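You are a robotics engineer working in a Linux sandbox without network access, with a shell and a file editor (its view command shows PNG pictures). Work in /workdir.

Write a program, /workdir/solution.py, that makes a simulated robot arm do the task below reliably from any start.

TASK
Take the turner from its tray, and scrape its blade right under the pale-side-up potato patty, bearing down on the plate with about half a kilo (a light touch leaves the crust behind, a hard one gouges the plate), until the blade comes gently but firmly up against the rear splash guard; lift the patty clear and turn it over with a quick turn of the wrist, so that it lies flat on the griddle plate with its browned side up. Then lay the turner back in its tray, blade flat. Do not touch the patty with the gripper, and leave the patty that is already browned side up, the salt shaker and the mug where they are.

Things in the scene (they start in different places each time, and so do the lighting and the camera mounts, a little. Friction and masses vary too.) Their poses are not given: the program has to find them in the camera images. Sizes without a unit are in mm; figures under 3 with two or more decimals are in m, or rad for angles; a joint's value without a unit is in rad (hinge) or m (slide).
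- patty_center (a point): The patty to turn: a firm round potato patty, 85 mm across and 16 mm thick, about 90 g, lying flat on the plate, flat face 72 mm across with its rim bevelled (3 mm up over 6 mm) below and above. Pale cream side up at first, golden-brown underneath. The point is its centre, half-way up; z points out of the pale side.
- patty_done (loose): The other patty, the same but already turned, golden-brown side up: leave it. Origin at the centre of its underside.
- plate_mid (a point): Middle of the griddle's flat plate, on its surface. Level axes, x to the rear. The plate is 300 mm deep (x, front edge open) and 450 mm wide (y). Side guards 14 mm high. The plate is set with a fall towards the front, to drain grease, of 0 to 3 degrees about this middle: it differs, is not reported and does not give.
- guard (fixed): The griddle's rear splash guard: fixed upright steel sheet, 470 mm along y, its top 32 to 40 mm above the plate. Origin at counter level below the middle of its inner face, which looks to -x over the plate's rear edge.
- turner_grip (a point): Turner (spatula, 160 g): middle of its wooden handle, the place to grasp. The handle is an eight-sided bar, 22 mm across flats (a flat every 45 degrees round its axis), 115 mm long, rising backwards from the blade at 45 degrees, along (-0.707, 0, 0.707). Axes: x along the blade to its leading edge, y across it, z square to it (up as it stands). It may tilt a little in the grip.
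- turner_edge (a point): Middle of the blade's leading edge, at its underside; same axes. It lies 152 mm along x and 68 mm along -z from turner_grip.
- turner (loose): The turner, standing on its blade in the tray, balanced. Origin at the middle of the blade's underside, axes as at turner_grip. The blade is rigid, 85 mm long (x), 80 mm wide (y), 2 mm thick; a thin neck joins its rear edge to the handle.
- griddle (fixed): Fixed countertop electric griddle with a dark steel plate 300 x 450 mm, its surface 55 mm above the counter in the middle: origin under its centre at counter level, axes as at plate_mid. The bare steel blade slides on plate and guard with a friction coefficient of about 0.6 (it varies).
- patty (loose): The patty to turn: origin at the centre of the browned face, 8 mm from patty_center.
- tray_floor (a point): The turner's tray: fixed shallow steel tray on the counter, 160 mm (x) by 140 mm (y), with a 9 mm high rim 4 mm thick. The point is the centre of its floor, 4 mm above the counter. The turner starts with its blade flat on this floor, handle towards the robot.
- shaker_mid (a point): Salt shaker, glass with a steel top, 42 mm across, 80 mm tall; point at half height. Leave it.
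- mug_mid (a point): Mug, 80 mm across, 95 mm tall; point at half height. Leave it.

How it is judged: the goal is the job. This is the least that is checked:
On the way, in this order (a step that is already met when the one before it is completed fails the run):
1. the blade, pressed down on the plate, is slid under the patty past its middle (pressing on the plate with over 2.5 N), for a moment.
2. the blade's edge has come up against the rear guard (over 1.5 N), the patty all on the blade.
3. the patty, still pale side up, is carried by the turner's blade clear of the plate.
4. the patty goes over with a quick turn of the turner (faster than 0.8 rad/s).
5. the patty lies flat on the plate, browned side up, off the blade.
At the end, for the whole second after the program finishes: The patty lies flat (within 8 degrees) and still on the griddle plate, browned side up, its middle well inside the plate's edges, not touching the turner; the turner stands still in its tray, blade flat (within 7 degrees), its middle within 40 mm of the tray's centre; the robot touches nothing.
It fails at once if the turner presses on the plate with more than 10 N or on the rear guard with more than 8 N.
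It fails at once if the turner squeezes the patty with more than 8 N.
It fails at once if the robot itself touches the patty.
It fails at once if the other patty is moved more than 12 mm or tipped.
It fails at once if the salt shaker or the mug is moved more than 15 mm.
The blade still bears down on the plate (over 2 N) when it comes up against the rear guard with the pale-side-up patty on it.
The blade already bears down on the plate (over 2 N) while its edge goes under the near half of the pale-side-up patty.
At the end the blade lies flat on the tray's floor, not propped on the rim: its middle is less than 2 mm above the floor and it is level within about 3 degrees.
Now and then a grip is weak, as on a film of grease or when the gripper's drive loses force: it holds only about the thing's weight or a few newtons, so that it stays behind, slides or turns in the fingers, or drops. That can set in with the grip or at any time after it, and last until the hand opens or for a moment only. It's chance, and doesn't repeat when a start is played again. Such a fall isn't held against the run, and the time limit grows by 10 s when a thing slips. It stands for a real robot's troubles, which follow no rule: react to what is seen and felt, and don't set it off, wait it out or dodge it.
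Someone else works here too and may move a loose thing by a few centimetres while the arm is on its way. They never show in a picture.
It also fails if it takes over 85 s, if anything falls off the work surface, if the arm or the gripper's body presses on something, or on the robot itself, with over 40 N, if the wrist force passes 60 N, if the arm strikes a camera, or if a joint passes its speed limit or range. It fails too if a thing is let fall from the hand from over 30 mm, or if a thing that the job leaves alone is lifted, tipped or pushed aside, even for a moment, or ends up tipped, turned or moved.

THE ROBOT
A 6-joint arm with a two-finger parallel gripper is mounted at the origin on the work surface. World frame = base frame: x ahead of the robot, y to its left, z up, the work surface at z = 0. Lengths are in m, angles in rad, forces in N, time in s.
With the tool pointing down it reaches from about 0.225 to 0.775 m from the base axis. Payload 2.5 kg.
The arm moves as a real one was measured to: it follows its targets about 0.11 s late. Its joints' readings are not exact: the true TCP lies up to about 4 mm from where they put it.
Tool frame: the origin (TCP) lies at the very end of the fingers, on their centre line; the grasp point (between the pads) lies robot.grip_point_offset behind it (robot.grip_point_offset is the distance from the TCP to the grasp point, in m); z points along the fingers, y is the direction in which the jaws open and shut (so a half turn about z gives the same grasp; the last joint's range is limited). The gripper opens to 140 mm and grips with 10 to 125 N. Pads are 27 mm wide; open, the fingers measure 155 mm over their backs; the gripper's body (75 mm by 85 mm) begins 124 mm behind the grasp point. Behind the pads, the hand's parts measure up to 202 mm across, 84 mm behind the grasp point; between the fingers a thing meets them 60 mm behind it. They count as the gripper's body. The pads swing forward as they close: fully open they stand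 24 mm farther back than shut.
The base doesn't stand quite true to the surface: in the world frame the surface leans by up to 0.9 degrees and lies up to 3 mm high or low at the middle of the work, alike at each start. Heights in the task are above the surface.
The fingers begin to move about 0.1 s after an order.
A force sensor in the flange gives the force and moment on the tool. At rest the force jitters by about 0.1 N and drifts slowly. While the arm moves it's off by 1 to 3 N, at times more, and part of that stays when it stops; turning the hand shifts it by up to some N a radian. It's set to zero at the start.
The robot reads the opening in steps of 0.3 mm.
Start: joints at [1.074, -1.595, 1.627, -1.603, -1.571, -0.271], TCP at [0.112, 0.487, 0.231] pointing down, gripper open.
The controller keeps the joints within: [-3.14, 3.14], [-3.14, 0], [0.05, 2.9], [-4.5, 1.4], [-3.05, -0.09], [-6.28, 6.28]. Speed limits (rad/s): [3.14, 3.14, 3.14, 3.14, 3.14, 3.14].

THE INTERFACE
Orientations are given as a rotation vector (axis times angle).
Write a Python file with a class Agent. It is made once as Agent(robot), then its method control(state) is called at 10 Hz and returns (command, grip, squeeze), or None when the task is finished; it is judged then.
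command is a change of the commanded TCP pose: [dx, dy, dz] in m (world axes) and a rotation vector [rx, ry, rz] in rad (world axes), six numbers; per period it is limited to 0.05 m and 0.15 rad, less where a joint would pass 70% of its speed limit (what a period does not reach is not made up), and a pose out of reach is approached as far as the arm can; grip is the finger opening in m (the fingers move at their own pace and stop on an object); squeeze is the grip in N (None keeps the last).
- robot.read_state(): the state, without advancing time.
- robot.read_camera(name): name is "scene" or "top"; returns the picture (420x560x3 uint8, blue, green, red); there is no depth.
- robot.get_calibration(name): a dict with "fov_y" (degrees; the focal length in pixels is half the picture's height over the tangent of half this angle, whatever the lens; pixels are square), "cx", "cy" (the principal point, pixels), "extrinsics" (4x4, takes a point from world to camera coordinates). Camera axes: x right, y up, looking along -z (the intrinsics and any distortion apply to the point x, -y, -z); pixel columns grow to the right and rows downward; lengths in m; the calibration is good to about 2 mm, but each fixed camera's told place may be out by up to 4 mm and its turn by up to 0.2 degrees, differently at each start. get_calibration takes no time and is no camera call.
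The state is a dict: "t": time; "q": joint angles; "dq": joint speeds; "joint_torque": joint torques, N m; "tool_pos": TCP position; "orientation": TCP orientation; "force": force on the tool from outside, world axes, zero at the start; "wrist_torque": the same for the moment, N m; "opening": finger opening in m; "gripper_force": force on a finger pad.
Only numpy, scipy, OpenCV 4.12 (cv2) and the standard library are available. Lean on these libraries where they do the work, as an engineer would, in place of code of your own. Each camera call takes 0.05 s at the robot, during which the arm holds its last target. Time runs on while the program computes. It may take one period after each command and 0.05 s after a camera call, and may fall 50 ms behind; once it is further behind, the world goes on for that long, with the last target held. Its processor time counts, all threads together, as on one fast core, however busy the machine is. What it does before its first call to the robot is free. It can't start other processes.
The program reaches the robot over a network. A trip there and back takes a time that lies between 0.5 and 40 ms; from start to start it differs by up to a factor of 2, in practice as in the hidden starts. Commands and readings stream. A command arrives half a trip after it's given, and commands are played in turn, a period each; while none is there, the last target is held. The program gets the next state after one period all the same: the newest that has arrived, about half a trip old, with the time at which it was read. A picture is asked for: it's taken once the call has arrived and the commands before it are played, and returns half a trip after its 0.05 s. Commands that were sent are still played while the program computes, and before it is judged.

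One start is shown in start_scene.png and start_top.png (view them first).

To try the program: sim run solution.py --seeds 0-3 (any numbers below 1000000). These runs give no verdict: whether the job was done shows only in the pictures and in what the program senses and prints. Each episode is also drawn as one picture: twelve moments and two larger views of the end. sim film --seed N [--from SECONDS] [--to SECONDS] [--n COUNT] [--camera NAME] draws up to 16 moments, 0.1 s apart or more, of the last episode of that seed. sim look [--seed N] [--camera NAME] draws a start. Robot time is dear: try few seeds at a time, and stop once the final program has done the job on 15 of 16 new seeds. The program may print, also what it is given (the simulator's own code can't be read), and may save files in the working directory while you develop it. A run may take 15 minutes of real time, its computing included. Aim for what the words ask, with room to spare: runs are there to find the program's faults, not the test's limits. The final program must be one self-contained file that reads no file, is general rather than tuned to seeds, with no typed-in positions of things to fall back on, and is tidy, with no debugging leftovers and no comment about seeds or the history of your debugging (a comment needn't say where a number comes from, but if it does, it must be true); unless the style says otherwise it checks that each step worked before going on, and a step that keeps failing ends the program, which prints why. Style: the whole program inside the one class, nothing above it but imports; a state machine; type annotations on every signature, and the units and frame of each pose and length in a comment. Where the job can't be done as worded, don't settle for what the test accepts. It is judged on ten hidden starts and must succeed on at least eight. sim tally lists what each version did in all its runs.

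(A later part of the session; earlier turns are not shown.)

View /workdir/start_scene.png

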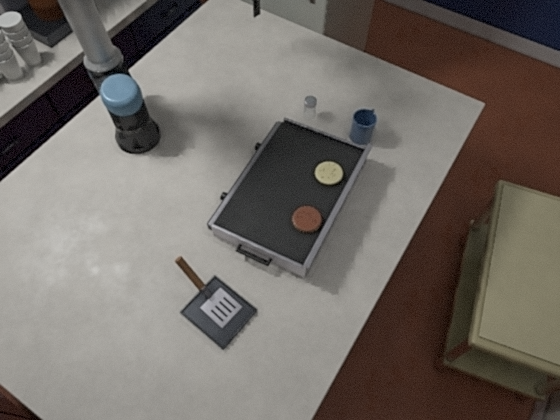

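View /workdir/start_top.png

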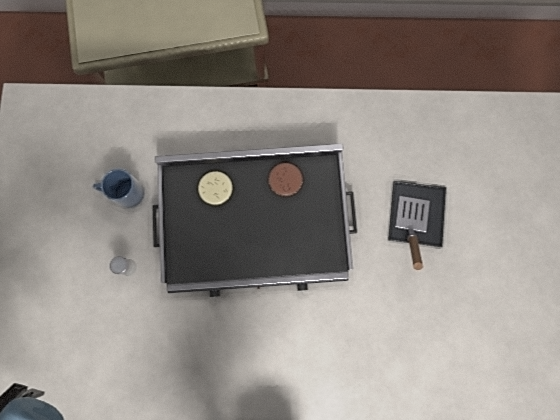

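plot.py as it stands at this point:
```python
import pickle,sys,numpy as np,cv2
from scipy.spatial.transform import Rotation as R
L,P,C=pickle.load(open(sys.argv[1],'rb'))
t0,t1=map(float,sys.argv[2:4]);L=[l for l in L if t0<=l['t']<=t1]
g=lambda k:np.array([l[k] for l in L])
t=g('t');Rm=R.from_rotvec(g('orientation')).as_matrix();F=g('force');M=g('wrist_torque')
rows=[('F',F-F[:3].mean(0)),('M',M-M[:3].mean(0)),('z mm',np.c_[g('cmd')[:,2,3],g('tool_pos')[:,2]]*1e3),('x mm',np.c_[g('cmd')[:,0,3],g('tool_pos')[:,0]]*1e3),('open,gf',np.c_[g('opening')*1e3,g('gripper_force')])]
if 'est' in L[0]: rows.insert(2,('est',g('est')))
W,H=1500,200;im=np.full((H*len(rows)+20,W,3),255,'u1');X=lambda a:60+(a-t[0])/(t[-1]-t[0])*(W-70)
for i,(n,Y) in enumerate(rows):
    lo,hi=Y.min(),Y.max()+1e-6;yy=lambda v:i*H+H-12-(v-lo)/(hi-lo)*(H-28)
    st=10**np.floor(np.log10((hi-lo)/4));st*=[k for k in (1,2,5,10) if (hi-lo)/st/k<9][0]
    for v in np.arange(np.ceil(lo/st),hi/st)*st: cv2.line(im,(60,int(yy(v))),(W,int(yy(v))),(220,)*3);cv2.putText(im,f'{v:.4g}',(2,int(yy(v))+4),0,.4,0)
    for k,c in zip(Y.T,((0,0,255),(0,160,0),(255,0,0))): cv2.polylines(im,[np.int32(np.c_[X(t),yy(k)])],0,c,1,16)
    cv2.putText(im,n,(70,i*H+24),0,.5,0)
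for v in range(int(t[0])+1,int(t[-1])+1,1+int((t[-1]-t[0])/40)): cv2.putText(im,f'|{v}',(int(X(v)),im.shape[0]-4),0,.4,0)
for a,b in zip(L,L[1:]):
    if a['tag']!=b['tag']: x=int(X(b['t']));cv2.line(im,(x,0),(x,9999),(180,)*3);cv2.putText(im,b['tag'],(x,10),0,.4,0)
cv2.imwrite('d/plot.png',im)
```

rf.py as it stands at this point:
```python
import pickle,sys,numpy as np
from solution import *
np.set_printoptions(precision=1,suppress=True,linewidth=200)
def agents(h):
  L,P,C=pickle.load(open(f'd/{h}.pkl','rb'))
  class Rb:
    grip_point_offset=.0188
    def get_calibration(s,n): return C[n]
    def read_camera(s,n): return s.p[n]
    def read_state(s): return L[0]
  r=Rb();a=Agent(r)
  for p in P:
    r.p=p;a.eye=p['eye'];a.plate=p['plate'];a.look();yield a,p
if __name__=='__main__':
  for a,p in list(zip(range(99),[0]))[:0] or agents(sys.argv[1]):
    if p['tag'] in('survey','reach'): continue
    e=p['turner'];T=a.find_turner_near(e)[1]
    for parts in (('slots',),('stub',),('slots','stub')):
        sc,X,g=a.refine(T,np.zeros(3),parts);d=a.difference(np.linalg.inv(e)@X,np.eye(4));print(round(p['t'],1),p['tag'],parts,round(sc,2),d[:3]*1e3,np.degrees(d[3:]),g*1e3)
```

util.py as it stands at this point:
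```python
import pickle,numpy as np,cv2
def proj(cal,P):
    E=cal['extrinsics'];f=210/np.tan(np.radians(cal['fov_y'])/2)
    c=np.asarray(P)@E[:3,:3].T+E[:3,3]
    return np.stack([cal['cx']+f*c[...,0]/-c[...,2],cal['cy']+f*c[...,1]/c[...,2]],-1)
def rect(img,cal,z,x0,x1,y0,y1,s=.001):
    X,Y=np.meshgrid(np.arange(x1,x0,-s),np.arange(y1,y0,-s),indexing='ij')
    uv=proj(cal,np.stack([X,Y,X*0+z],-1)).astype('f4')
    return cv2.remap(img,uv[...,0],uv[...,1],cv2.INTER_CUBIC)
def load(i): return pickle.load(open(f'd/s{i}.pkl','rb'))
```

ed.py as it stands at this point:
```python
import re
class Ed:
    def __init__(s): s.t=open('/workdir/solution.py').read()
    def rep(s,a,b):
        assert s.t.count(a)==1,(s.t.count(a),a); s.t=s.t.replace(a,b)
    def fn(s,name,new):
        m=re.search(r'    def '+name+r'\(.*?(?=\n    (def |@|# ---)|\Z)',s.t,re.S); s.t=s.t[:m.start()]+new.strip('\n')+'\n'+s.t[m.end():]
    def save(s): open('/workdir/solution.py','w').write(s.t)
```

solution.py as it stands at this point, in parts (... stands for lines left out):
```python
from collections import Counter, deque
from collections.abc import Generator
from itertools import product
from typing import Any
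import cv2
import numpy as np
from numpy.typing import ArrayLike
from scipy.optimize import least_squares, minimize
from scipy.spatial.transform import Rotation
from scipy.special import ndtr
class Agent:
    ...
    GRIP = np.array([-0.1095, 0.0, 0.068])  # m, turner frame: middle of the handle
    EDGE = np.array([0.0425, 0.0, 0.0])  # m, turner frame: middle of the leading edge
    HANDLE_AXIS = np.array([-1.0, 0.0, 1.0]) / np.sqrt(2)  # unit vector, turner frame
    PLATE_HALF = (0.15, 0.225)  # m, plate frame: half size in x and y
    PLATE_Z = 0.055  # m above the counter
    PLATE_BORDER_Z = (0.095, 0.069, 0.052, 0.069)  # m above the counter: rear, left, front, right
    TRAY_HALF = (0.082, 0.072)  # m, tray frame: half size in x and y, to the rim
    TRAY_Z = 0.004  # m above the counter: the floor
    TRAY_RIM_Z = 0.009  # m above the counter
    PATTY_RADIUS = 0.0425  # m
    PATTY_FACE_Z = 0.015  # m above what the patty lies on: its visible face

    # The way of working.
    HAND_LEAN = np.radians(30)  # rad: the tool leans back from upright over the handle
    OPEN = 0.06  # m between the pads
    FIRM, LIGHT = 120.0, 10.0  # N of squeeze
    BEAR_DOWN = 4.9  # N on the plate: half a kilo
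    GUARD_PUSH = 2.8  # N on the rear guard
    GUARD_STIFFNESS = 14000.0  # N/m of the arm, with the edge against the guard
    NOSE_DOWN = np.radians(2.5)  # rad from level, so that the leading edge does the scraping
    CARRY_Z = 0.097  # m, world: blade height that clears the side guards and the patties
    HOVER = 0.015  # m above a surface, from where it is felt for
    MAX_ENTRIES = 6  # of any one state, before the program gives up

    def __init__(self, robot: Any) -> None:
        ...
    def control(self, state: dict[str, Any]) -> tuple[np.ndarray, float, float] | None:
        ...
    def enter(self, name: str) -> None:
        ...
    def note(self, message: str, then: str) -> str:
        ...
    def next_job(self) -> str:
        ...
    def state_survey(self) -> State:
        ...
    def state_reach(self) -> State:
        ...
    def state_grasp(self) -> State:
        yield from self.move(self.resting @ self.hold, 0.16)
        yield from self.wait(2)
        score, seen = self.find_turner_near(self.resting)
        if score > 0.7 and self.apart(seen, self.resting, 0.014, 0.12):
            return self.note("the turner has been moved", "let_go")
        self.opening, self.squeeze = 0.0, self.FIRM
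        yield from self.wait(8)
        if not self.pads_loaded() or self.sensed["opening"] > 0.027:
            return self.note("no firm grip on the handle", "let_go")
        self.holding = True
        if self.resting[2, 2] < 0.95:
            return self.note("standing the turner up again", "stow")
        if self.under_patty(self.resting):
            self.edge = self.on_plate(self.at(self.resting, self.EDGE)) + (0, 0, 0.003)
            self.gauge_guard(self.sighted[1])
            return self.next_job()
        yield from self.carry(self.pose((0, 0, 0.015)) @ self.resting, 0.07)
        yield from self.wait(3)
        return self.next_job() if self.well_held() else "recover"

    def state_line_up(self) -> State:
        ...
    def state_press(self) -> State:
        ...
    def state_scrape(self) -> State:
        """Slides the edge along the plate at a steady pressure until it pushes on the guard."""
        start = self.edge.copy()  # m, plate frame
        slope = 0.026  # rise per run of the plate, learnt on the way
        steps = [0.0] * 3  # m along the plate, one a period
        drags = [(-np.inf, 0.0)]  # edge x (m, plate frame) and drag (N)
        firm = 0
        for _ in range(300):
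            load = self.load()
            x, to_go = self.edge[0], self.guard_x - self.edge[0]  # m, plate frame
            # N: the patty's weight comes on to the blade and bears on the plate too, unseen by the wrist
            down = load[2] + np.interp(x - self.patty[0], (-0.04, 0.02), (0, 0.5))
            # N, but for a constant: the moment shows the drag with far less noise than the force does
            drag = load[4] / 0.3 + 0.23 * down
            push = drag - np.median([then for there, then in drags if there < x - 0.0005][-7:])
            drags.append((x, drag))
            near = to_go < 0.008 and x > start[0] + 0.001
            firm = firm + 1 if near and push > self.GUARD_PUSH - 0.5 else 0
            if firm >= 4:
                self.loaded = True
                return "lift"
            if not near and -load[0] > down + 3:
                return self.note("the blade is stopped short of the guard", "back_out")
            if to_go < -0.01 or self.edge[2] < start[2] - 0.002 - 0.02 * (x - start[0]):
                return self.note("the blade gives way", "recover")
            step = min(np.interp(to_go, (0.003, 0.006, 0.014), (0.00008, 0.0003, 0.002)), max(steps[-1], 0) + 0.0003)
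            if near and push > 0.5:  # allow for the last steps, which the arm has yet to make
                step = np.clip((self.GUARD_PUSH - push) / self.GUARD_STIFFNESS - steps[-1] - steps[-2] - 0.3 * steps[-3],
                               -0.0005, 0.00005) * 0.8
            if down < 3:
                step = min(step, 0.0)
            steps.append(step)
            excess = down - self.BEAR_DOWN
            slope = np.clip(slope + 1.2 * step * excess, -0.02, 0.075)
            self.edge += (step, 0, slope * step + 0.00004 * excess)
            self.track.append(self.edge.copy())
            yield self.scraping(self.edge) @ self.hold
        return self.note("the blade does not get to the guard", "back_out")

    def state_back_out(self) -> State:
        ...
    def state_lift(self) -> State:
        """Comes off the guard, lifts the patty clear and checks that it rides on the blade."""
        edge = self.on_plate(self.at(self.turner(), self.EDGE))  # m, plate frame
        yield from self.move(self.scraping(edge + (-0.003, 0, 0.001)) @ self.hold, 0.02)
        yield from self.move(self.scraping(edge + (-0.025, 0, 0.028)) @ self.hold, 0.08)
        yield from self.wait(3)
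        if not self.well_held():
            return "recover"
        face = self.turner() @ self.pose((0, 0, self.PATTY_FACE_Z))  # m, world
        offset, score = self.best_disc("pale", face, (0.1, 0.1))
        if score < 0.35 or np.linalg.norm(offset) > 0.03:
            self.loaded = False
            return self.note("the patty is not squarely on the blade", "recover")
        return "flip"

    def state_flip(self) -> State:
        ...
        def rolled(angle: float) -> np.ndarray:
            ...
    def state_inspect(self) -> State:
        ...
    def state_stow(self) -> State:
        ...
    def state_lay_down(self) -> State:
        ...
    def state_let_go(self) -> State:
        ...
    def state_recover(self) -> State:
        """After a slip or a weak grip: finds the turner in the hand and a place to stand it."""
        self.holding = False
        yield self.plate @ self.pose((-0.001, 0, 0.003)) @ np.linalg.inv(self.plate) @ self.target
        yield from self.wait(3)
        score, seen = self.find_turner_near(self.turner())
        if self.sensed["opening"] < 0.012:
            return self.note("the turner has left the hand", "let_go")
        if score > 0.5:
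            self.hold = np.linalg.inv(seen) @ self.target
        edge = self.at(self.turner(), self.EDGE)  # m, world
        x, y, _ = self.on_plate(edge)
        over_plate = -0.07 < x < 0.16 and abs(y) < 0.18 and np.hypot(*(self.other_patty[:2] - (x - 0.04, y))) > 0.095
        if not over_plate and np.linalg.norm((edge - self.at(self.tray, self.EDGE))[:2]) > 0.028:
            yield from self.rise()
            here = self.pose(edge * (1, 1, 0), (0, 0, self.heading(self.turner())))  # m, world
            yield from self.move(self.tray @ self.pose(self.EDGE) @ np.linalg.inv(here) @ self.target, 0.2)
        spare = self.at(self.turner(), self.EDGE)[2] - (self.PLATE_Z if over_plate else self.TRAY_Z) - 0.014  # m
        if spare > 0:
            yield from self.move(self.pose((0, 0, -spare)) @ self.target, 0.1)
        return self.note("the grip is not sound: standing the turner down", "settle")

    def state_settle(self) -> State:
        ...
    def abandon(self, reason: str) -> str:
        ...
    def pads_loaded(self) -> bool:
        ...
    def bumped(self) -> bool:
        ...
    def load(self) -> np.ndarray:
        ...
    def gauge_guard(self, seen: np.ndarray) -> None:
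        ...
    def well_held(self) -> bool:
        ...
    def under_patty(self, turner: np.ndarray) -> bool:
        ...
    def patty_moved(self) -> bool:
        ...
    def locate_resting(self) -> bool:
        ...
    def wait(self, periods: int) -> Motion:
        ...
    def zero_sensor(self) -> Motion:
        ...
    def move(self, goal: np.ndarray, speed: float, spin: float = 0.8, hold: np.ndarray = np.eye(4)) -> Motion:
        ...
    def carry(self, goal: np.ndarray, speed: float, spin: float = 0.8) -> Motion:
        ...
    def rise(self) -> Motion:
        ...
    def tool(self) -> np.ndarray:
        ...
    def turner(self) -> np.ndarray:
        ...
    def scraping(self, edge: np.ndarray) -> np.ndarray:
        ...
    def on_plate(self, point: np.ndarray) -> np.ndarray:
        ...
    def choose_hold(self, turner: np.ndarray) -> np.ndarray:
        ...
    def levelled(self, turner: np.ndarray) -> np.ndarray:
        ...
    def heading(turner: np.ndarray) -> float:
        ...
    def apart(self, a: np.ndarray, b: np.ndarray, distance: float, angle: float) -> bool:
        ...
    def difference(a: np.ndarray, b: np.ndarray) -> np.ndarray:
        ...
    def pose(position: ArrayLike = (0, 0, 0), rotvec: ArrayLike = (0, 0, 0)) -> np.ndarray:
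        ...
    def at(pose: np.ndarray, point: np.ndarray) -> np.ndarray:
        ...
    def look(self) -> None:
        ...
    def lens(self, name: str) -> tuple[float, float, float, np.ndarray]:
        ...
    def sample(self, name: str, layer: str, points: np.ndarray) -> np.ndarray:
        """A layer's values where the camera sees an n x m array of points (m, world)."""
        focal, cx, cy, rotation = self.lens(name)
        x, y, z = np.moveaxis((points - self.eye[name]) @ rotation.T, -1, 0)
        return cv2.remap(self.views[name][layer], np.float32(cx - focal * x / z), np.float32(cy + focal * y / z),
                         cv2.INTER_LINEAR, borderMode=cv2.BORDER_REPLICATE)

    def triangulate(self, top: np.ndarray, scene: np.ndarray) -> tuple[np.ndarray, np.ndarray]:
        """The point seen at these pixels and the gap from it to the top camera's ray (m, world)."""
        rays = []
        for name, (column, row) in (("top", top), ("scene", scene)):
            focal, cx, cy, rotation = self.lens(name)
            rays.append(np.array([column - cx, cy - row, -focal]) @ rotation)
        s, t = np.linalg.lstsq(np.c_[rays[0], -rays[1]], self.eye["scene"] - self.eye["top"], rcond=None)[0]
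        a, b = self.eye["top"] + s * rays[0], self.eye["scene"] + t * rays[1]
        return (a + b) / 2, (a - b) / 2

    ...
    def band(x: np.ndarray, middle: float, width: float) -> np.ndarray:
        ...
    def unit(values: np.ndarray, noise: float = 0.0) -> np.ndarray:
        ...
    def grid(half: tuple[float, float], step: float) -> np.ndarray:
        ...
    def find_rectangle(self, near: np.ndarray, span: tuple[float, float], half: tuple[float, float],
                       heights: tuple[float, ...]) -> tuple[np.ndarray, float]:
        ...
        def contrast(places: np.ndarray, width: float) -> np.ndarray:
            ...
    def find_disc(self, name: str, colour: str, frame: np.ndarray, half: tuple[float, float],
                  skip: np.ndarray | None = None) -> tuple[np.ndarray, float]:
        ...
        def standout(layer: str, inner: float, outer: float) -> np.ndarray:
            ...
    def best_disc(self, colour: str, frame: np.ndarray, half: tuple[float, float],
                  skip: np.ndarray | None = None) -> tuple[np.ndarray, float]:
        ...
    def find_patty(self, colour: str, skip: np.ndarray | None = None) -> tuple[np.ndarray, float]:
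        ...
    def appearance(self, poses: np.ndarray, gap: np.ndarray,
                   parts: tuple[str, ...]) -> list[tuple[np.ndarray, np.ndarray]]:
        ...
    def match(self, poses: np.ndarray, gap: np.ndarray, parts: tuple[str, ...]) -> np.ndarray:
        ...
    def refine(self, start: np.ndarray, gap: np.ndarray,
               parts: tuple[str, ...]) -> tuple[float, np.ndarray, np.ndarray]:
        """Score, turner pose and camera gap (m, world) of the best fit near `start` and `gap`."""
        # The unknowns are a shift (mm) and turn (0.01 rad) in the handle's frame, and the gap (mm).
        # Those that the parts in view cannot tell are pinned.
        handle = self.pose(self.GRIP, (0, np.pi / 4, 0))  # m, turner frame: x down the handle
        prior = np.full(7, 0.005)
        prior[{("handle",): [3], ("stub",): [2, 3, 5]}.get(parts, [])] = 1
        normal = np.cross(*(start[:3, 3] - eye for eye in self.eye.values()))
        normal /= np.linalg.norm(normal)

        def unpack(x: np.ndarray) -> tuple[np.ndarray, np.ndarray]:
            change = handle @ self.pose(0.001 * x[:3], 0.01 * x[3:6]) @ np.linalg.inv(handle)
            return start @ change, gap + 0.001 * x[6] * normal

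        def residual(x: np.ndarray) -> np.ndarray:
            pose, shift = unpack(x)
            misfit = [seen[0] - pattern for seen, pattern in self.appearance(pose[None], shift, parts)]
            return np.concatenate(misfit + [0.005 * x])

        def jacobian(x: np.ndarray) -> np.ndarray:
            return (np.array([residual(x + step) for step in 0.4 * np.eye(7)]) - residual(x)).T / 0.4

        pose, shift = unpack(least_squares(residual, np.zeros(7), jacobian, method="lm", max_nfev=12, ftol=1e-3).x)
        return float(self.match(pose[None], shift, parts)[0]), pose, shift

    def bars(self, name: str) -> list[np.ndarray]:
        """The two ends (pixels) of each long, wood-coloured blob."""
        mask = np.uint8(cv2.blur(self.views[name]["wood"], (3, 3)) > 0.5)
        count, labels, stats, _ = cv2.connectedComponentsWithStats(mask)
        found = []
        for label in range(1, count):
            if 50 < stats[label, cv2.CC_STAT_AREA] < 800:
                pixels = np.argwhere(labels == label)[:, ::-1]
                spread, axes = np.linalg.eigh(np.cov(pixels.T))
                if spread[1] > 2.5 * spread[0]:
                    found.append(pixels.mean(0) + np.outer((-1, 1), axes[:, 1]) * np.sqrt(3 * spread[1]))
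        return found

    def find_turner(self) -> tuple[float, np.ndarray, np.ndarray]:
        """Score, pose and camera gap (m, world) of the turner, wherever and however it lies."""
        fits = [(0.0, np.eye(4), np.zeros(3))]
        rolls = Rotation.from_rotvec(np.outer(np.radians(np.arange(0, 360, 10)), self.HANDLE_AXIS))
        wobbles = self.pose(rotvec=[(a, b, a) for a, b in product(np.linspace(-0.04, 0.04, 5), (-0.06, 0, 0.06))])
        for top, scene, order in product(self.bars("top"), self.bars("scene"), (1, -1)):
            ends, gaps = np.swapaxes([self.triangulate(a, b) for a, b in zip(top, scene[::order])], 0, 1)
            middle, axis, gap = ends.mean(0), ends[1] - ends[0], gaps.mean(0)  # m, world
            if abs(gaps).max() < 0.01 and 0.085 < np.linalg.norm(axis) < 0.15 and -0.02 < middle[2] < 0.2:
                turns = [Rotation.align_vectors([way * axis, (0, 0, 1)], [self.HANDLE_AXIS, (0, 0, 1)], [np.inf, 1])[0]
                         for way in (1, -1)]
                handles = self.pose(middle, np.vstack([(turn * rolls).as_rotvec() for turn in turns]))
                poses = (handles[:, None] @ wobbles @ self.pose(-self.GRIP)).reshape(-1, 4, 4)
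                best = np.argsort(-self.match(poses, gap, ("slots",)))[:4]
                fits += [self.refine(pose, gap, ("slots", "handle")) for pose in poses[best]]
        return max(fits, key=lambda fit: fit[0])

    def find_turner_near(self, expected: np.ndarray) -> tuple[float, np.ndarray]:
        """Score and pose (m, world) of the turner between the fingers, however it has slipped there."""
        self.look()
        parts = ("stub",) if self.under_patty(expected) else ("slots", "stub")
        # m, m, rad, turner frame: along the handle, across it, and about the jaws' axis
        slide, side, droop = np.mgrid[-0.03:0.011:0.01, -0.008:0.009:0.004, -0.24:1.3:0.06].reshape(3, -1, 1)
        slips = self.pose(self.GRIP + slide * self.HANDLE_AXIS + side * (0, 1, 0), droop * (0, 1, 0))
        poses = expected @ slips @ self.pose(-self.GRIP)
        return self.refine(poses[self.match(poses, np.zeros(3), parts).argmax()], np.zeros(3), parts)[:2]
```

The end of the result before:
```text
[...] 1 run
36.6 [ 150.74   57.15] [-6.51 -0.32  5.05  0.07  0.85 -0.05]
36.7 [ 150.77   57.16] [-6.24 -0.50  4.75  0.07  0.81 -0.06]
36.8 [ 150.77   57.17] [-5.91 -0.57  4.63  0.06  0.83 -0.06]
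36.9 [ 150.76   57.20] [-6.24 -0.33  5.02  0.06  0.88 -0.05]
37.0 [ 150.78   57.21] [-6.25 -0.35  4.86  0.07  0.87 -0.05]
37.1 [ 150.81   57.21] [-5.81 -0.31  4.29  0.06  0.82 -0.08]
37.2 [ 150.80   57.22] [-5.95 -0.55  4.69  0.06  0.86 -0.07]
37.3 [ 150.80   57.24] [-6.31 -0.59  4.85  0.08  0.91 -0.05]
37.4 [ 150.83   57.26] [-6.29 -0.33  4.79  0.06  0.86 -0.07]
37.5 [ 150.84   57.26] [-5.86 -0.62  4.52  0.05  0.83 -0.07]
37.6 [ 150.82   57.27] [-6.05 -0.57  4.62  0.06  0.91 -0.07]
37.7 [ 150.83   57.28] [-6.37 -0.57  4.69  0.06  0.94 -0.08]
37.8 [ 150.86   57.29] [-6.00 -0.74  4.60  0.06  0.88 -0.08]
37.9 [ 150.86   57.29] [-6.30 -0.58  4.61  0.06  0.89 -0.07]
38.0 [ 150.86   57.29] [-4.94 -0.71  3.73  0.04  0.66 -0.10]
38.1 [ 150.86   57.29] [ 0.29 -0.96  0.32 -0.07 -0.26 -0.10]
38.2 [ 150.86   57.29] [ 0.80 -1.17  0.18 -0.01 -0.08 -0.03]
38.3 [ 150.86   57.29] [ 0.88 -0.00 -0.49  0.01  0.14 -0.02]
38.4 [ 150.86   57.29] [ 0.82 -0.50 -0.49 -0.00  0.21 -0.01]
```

```bash
cd /workdir; python3 plot.py d/781b.pkl 27 47; cat > wd.py <<'E'
from rf import *
from util import proj
o=[]
for a,p in agents('781b'):
    if 21<p['t']<49:
        col=[]
        for c in ('top','scene'):
            T=p['turner'] ;m=a.at(T,a.GRIP);ax=T[:3,:3]@a.HANDLE_AXIS;s=np.cross(ax,m-a.eye[c]);s/=np.linalg.norm(s)
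            g=a.grid((.1,.03),.0005);pts=m+g[...,:1]*ax+g[...,1:2]*s
            w=a.sample(c,'wood',pts)*255;w[[50,80,150],::3]=128
            col.append(np.hstack([w,np.exp(a.sample(c,'grey',pts))]))
        o.append(np.vstack(col));print(p['t'],p['tag'])
cv2.imwrite('d/p.png',np.uint8(np.hstack(o).clip(0,255)))
E
python3 wd.py
```

View /workdir/d/plot.png

View /workdir/d/p.png

```text
21.5167 press
39.6167 lift
41.8667 flip
42.4167 recover
46.3667 let_go
46.9167 reach
48.4667 grasp
```

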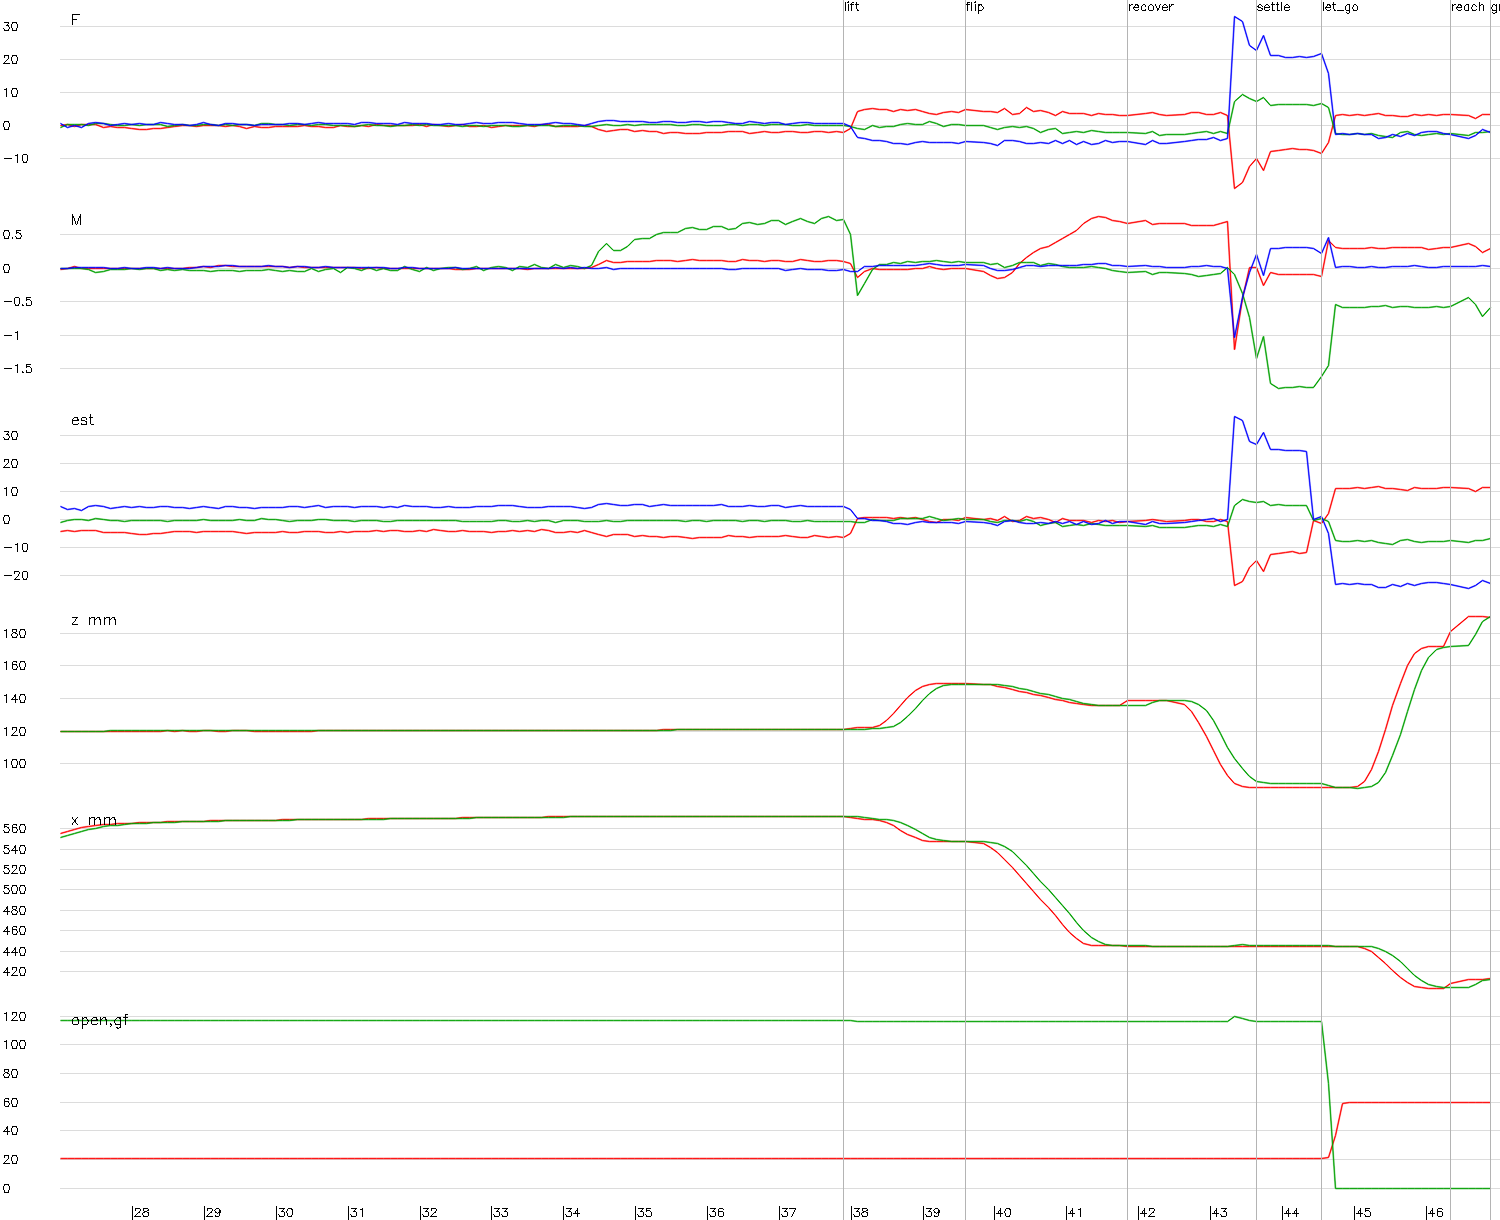

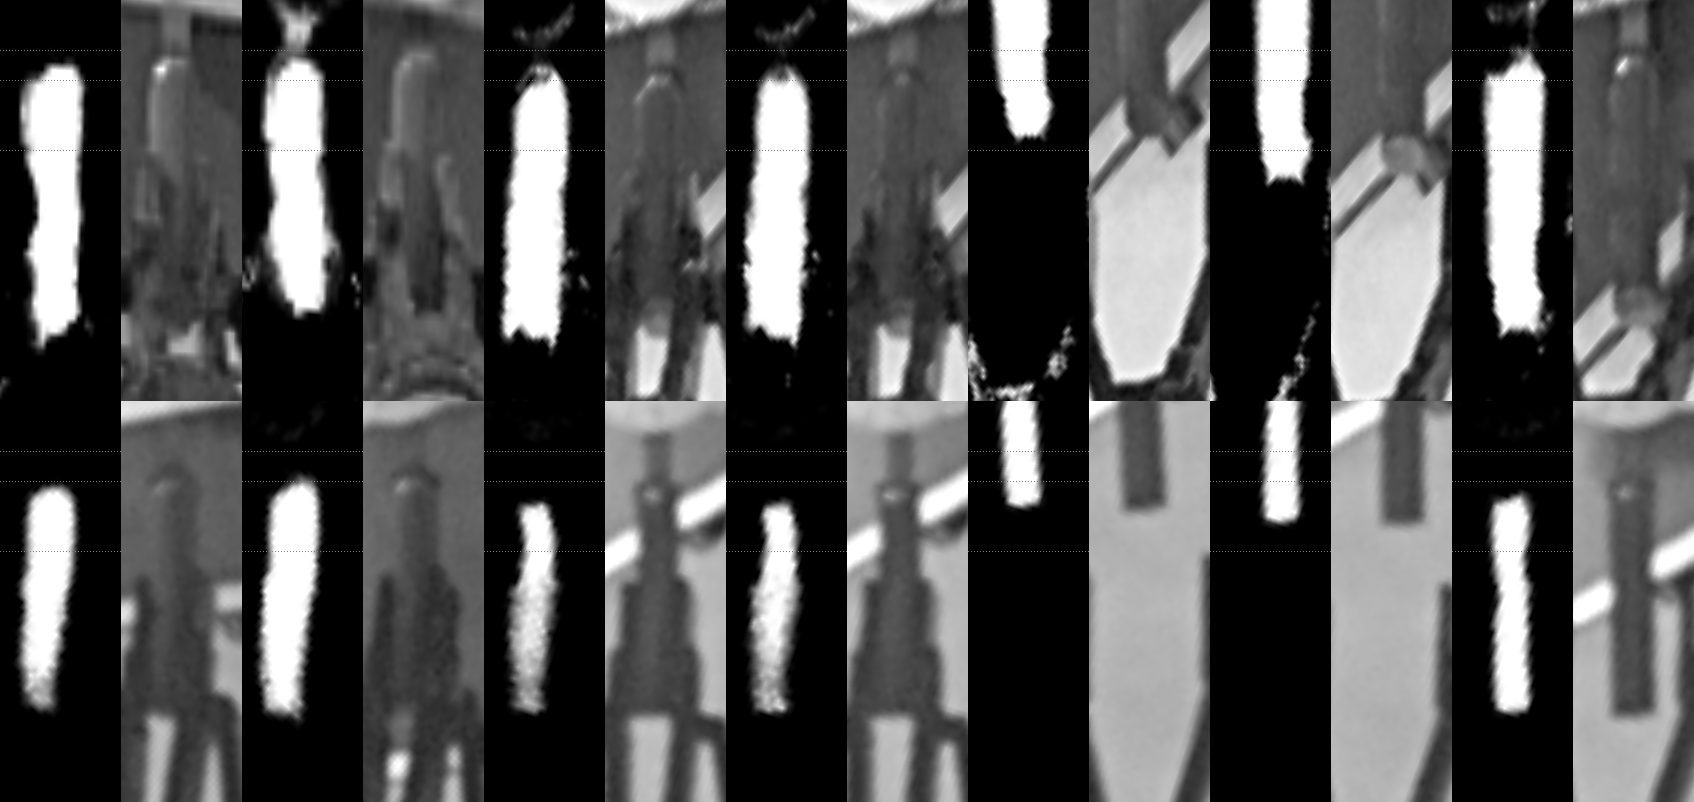

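```bash
cd /workdir; python3 - <<'E'
from ed import *
e=Ed()
e.rep("14000.0","11000.0")
e.rep("(0.00008, 0.0003, 0.002)","(0.0001, 0.0004, 0.002)")
e.rep("-0.0005, 0.00005) * 0.8","-0.0005, 0.00007) * 0.8")
e.rep("firm >= 4","firm >= 3")
e.rep("push > self.GUARD_PUSH - 0.5","push > self.GUARD_PUSH - 0.9")
e.rep("GUARD_PUSH = 2.8","GUARD_PUSH = 3.1")
e.fn('find_turner_near','''
    def find_turner_near(self, expected: np.ndarray) -> tuple[float, np.ndarray]:
        """Score and pose (m, world) of the turner between the fingers, however it has slipped there."""
        self.look()
        if self.loaded:  # the patty hides the blade, but its height tells the droop
            score, face = self.find_load(expected)
            droop = max(0.0, face[2] / self.GRIP[0])  # rad
            return score, expected @ self.pose(self.GRIP, (0, droop, 0)) @ self.pose(-self.GRIP)
        if self.under_patty(expected):
            return 0.0, expected
        parts = ("slots", "stub")
        # m, m, rad, turner frame: along the handle, across it, and about the jaws' axis
        slide, side, droop = np.mgrid[-0.04:0.021:0.01, -0.008:0.009:0.004, -0.24:1.3:0.04].reshape(3, -1, 1)
        slips = self.pose(self.GRIP + slide * self.HANDLE_AXIS + side * (0, 1, 0), droop * (0, 1, 0))
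        poses = expected @ slips @ self.pose(-self.GRIP)
        return self.refine(poses[self.match(poses, np.zeros(3), parts).argmax()], np.zeros(3), parts)[:2]

    def find_load(self, turner: np.ndarray) -> tuple[float, np.ndarray]:
        """Score and offset (m, turner axes) of the pale patty from its seat on `turner` (m, world)."""
        seat = turner @ self.pose((0, 0, self.PATTY_FACE_Z))  # m, world
        (top, top_score), (scene, scene_score) = (self.find_disc(name, "pale", seat, (0.1, 0.1)) for name in self.eye)
        face, _ = self.triangulate(self.at(seat, top) - self.eye["top"], self.at(seat, scene) - self.eye["scene"])
        return 1.5 * min(top_score, scene_score), self.at(np.linalg.inv(seat), face)
''')
e.fn('triangulate','''
    def ray(self, name: str, pixel: np.ndarray) -> np.ndarray:
        """Direction (world) in which the camera sees this column and row."""
        focal, cx, cy, rotation = self.lens(name)
        return np.array([pixel[0] - cx, cy - pixel[1], -focal]) @ rotation

    def triangulate(self, top: np.ndarray, scene: np.ndarray) -> tuple[np.ndarray, np.ndarray]:
        """Where the cameras' rays (world) meet, and the gap from there to the top one (m, world)."""
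        s, t = np.linalg.lstsq(np.c_[top, -scene], self.eye["scene"] - self.eye["top"], rcond=None)[0]
        a, b = self.eye["top"] + s * top, self.eye["scene"] + t * scene
        return (a + b) / 2, (a - b) / 2
''')
e.rep("                found.append(pixels.mean(0) + np.outer((-1, 1), axes[:, 1]) * np.sqrt(3 * spread[1]))","                ends = pixels.mean(0) + np.outer((-1, 1), axes[:, 1]) * np.sqrt(3 * spread[1])\n                found.append(np.array([self.ray(name, end) for end in ends]))")
e.rep("The two ends (pixels) of each","Rays (world) to the two ends of each")
e.rep('''        # The unknowns are a shift (mm) and turn (0.01 rad) in the handle's frame, and the gap (mm).
        # Those that the parts in view cannot tell are pinned.
        handle = self.pose(self.GRIP, (0, np.pi / 4, 0))  # m, turner frame: x down the handle
        prior = np.full(7, 0.005)
        prior[{("handle",): [3], ("stub",): [2, 3, 5]}.get(parts, [])] = 1
''','''        # The unknowns are a shift (mm) and a turn (0.01 rad) in the turner frame, and the gap (mm).
        prior = np.full(7, 0.005)
        if "slots" not in parts:  # the handle alone does not tell the blade's height, roll and pitch
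            prior[2:5] = 1
''')
e.rep("            change = handle @ self.pose(0.001 * x[:3], 0.01 * x[3:6]) @ np.linalg.inv(handle)\n            return start @ change,","            return start @ self.pose(0.001 * x[:3], 0.01 * x[3:6]),")
e.rep("[0.005 * x]","[prior * x]")
e.rep('''        face = self.turner() @ self.pose((0, 0, self.PATTY_FACE_Z))  # m, world
        offset, score = self.best_disc("pale", face, (0.1, 0.1))
        if score < 0.35 or np.linalg.norm(offset) > 0.03:''','''        if np.linalg.norm(self.find_load(self.turner())[1][:2]) > 0.03:''')
e.rep('''        if score > 0.5:
            self.hold = np.linalg.inv(seen)''','''        if score > 0.5 and seen[2, 3] < self.turner()[2, 3] + 0.005:
            self.hold = np.linalg.inv(seen)''')
e.save()
E
cat > t2.py <<'E'
from rf import *
import util
for a,p in agents('781b'):
    if p['tag'] in('lift','flip','recover') or (p['tag']=='grasp' and p['t']>40): s,f=a.find_load(p['turner']);print(p['tag'],round(s,2),f*1e3)
def ho(a,T):
    o=[]
    for lay in ('wood','brown'):
        for v in a.views.values(): v['wood']=v[lay]
        s,X,g=a.refine(T,np.zeros(3),('handle',));d=a.difference(np.linalg.inv(T)@X,np.eye(4));o+=[lay,round(s,2),d[:2]*1e3,np.degrees(d[5:])]
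    print(*o)
for h in ('781b','1835'):
  for a,p in agents(h):
    if p['tag'] in('lift','flip','grasp','press'): ho(a,p['turner'])
class Rb:
    def __init__(s,d): s.d=d
    def get_calibration(s,n): return s.d[n][1]
    def read_camera(s,n): return s.d[n][0][0]
    def read_state(s): return s.d['st']
for i in range(8):
    a=Agent(Rb(util.load(i)));list(a.running);ho(a,a.resting)
E
python3 t2.py
```

```text
lift 1.03 [ 0.1  3.3 -2.2]
flip 0.92 [-3.2  1.6  2.2]
recover 0.92 [-3.3  1.5  2.8]
grasp 0.93 [ 2.1 -3.4  8.6]
grasp 0.92 [ 1.5  9.3 12.7]
grasp 0.92 [ 1.6  0.8 13.7]
grasp 0.93 [ 1.5  3.4 14.6]
wood 0.93 [1.3 4. ] [2.2] brown 0.92 [1.6 1.8] [0.7]
wood 0.94 [0.9 4.1] [2.4] brown 0.92 [1.3 3.1] [1.6]
wood 0.8 [3.3 8.5] [3.6] brown 0.77 [3.8 3.9] [0.5]
wood 0.85 [0.7 8.2] [1.9] brown 0.83 [2.6 4.1] [-0.3]
wood 0.87 [4.3 8.6] [2.4] brown 0.84 [4.9 3.8] [-0.3]
wood 0.79 [-0.7  6.5] [1.1] brown 0.86 [-3.5  1.8] [-1.9]
wood 0.85 [0.9 2.2] [1.2] brown 0.89 [-0.2  2.1] [1.]
wood 0.85 [-0.3 14.8] [7.7] brown 0.89 [-1.7 11.4] [5.9]
wood 0.85 [-0.1  5. ] [2.7] brown 0.88 [-1.   4.7] [2.4]
wood 0.85 [-0.3  8.8] [4.7] brown 0.89 [-1.4  7.4] [3.8]
wood 0.96 [0.2 0.7] [0.4] brown 0.93 [0.6 1.4] [0.7]
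wood 0.82 [0.6 7.6] [4.2] brown 0.83 [2.8 4.6] [2.]
wood 0.86 [0.1 7.6] [-0.8] brown 0.85 [0.1 2.5] [-3.4]
Traceback (most recent call last):
  File "/workdir/t2.py", line 20, in <module>
    a=Agent(Rb(util.load(i)));list(a.running);ho(a,a.resting)
                              ~~~~^^^^^^^^^^^
  File "/workdir/solution.py", line 136, in state_survey
    score, turner, gap = self.find_turner()
                         ~~~~~~~~~~~~~~~~^^
  File "/workdir/solution.py", line 780, in find_turner
    for top, scene, order in product(self.bars("top"), self.bars("scene"), (1, -1)):
                                                       ~~~~~~~~~^^^^^^^^^
  File "/workdir/solution.py", line 772, in bars
    found.append(np.array([self.ray(name, end) for end in ends]))
                                                          ^^^^
UnboundLocalError: cannot access local variable 'ends' where it is not associated with a value
```

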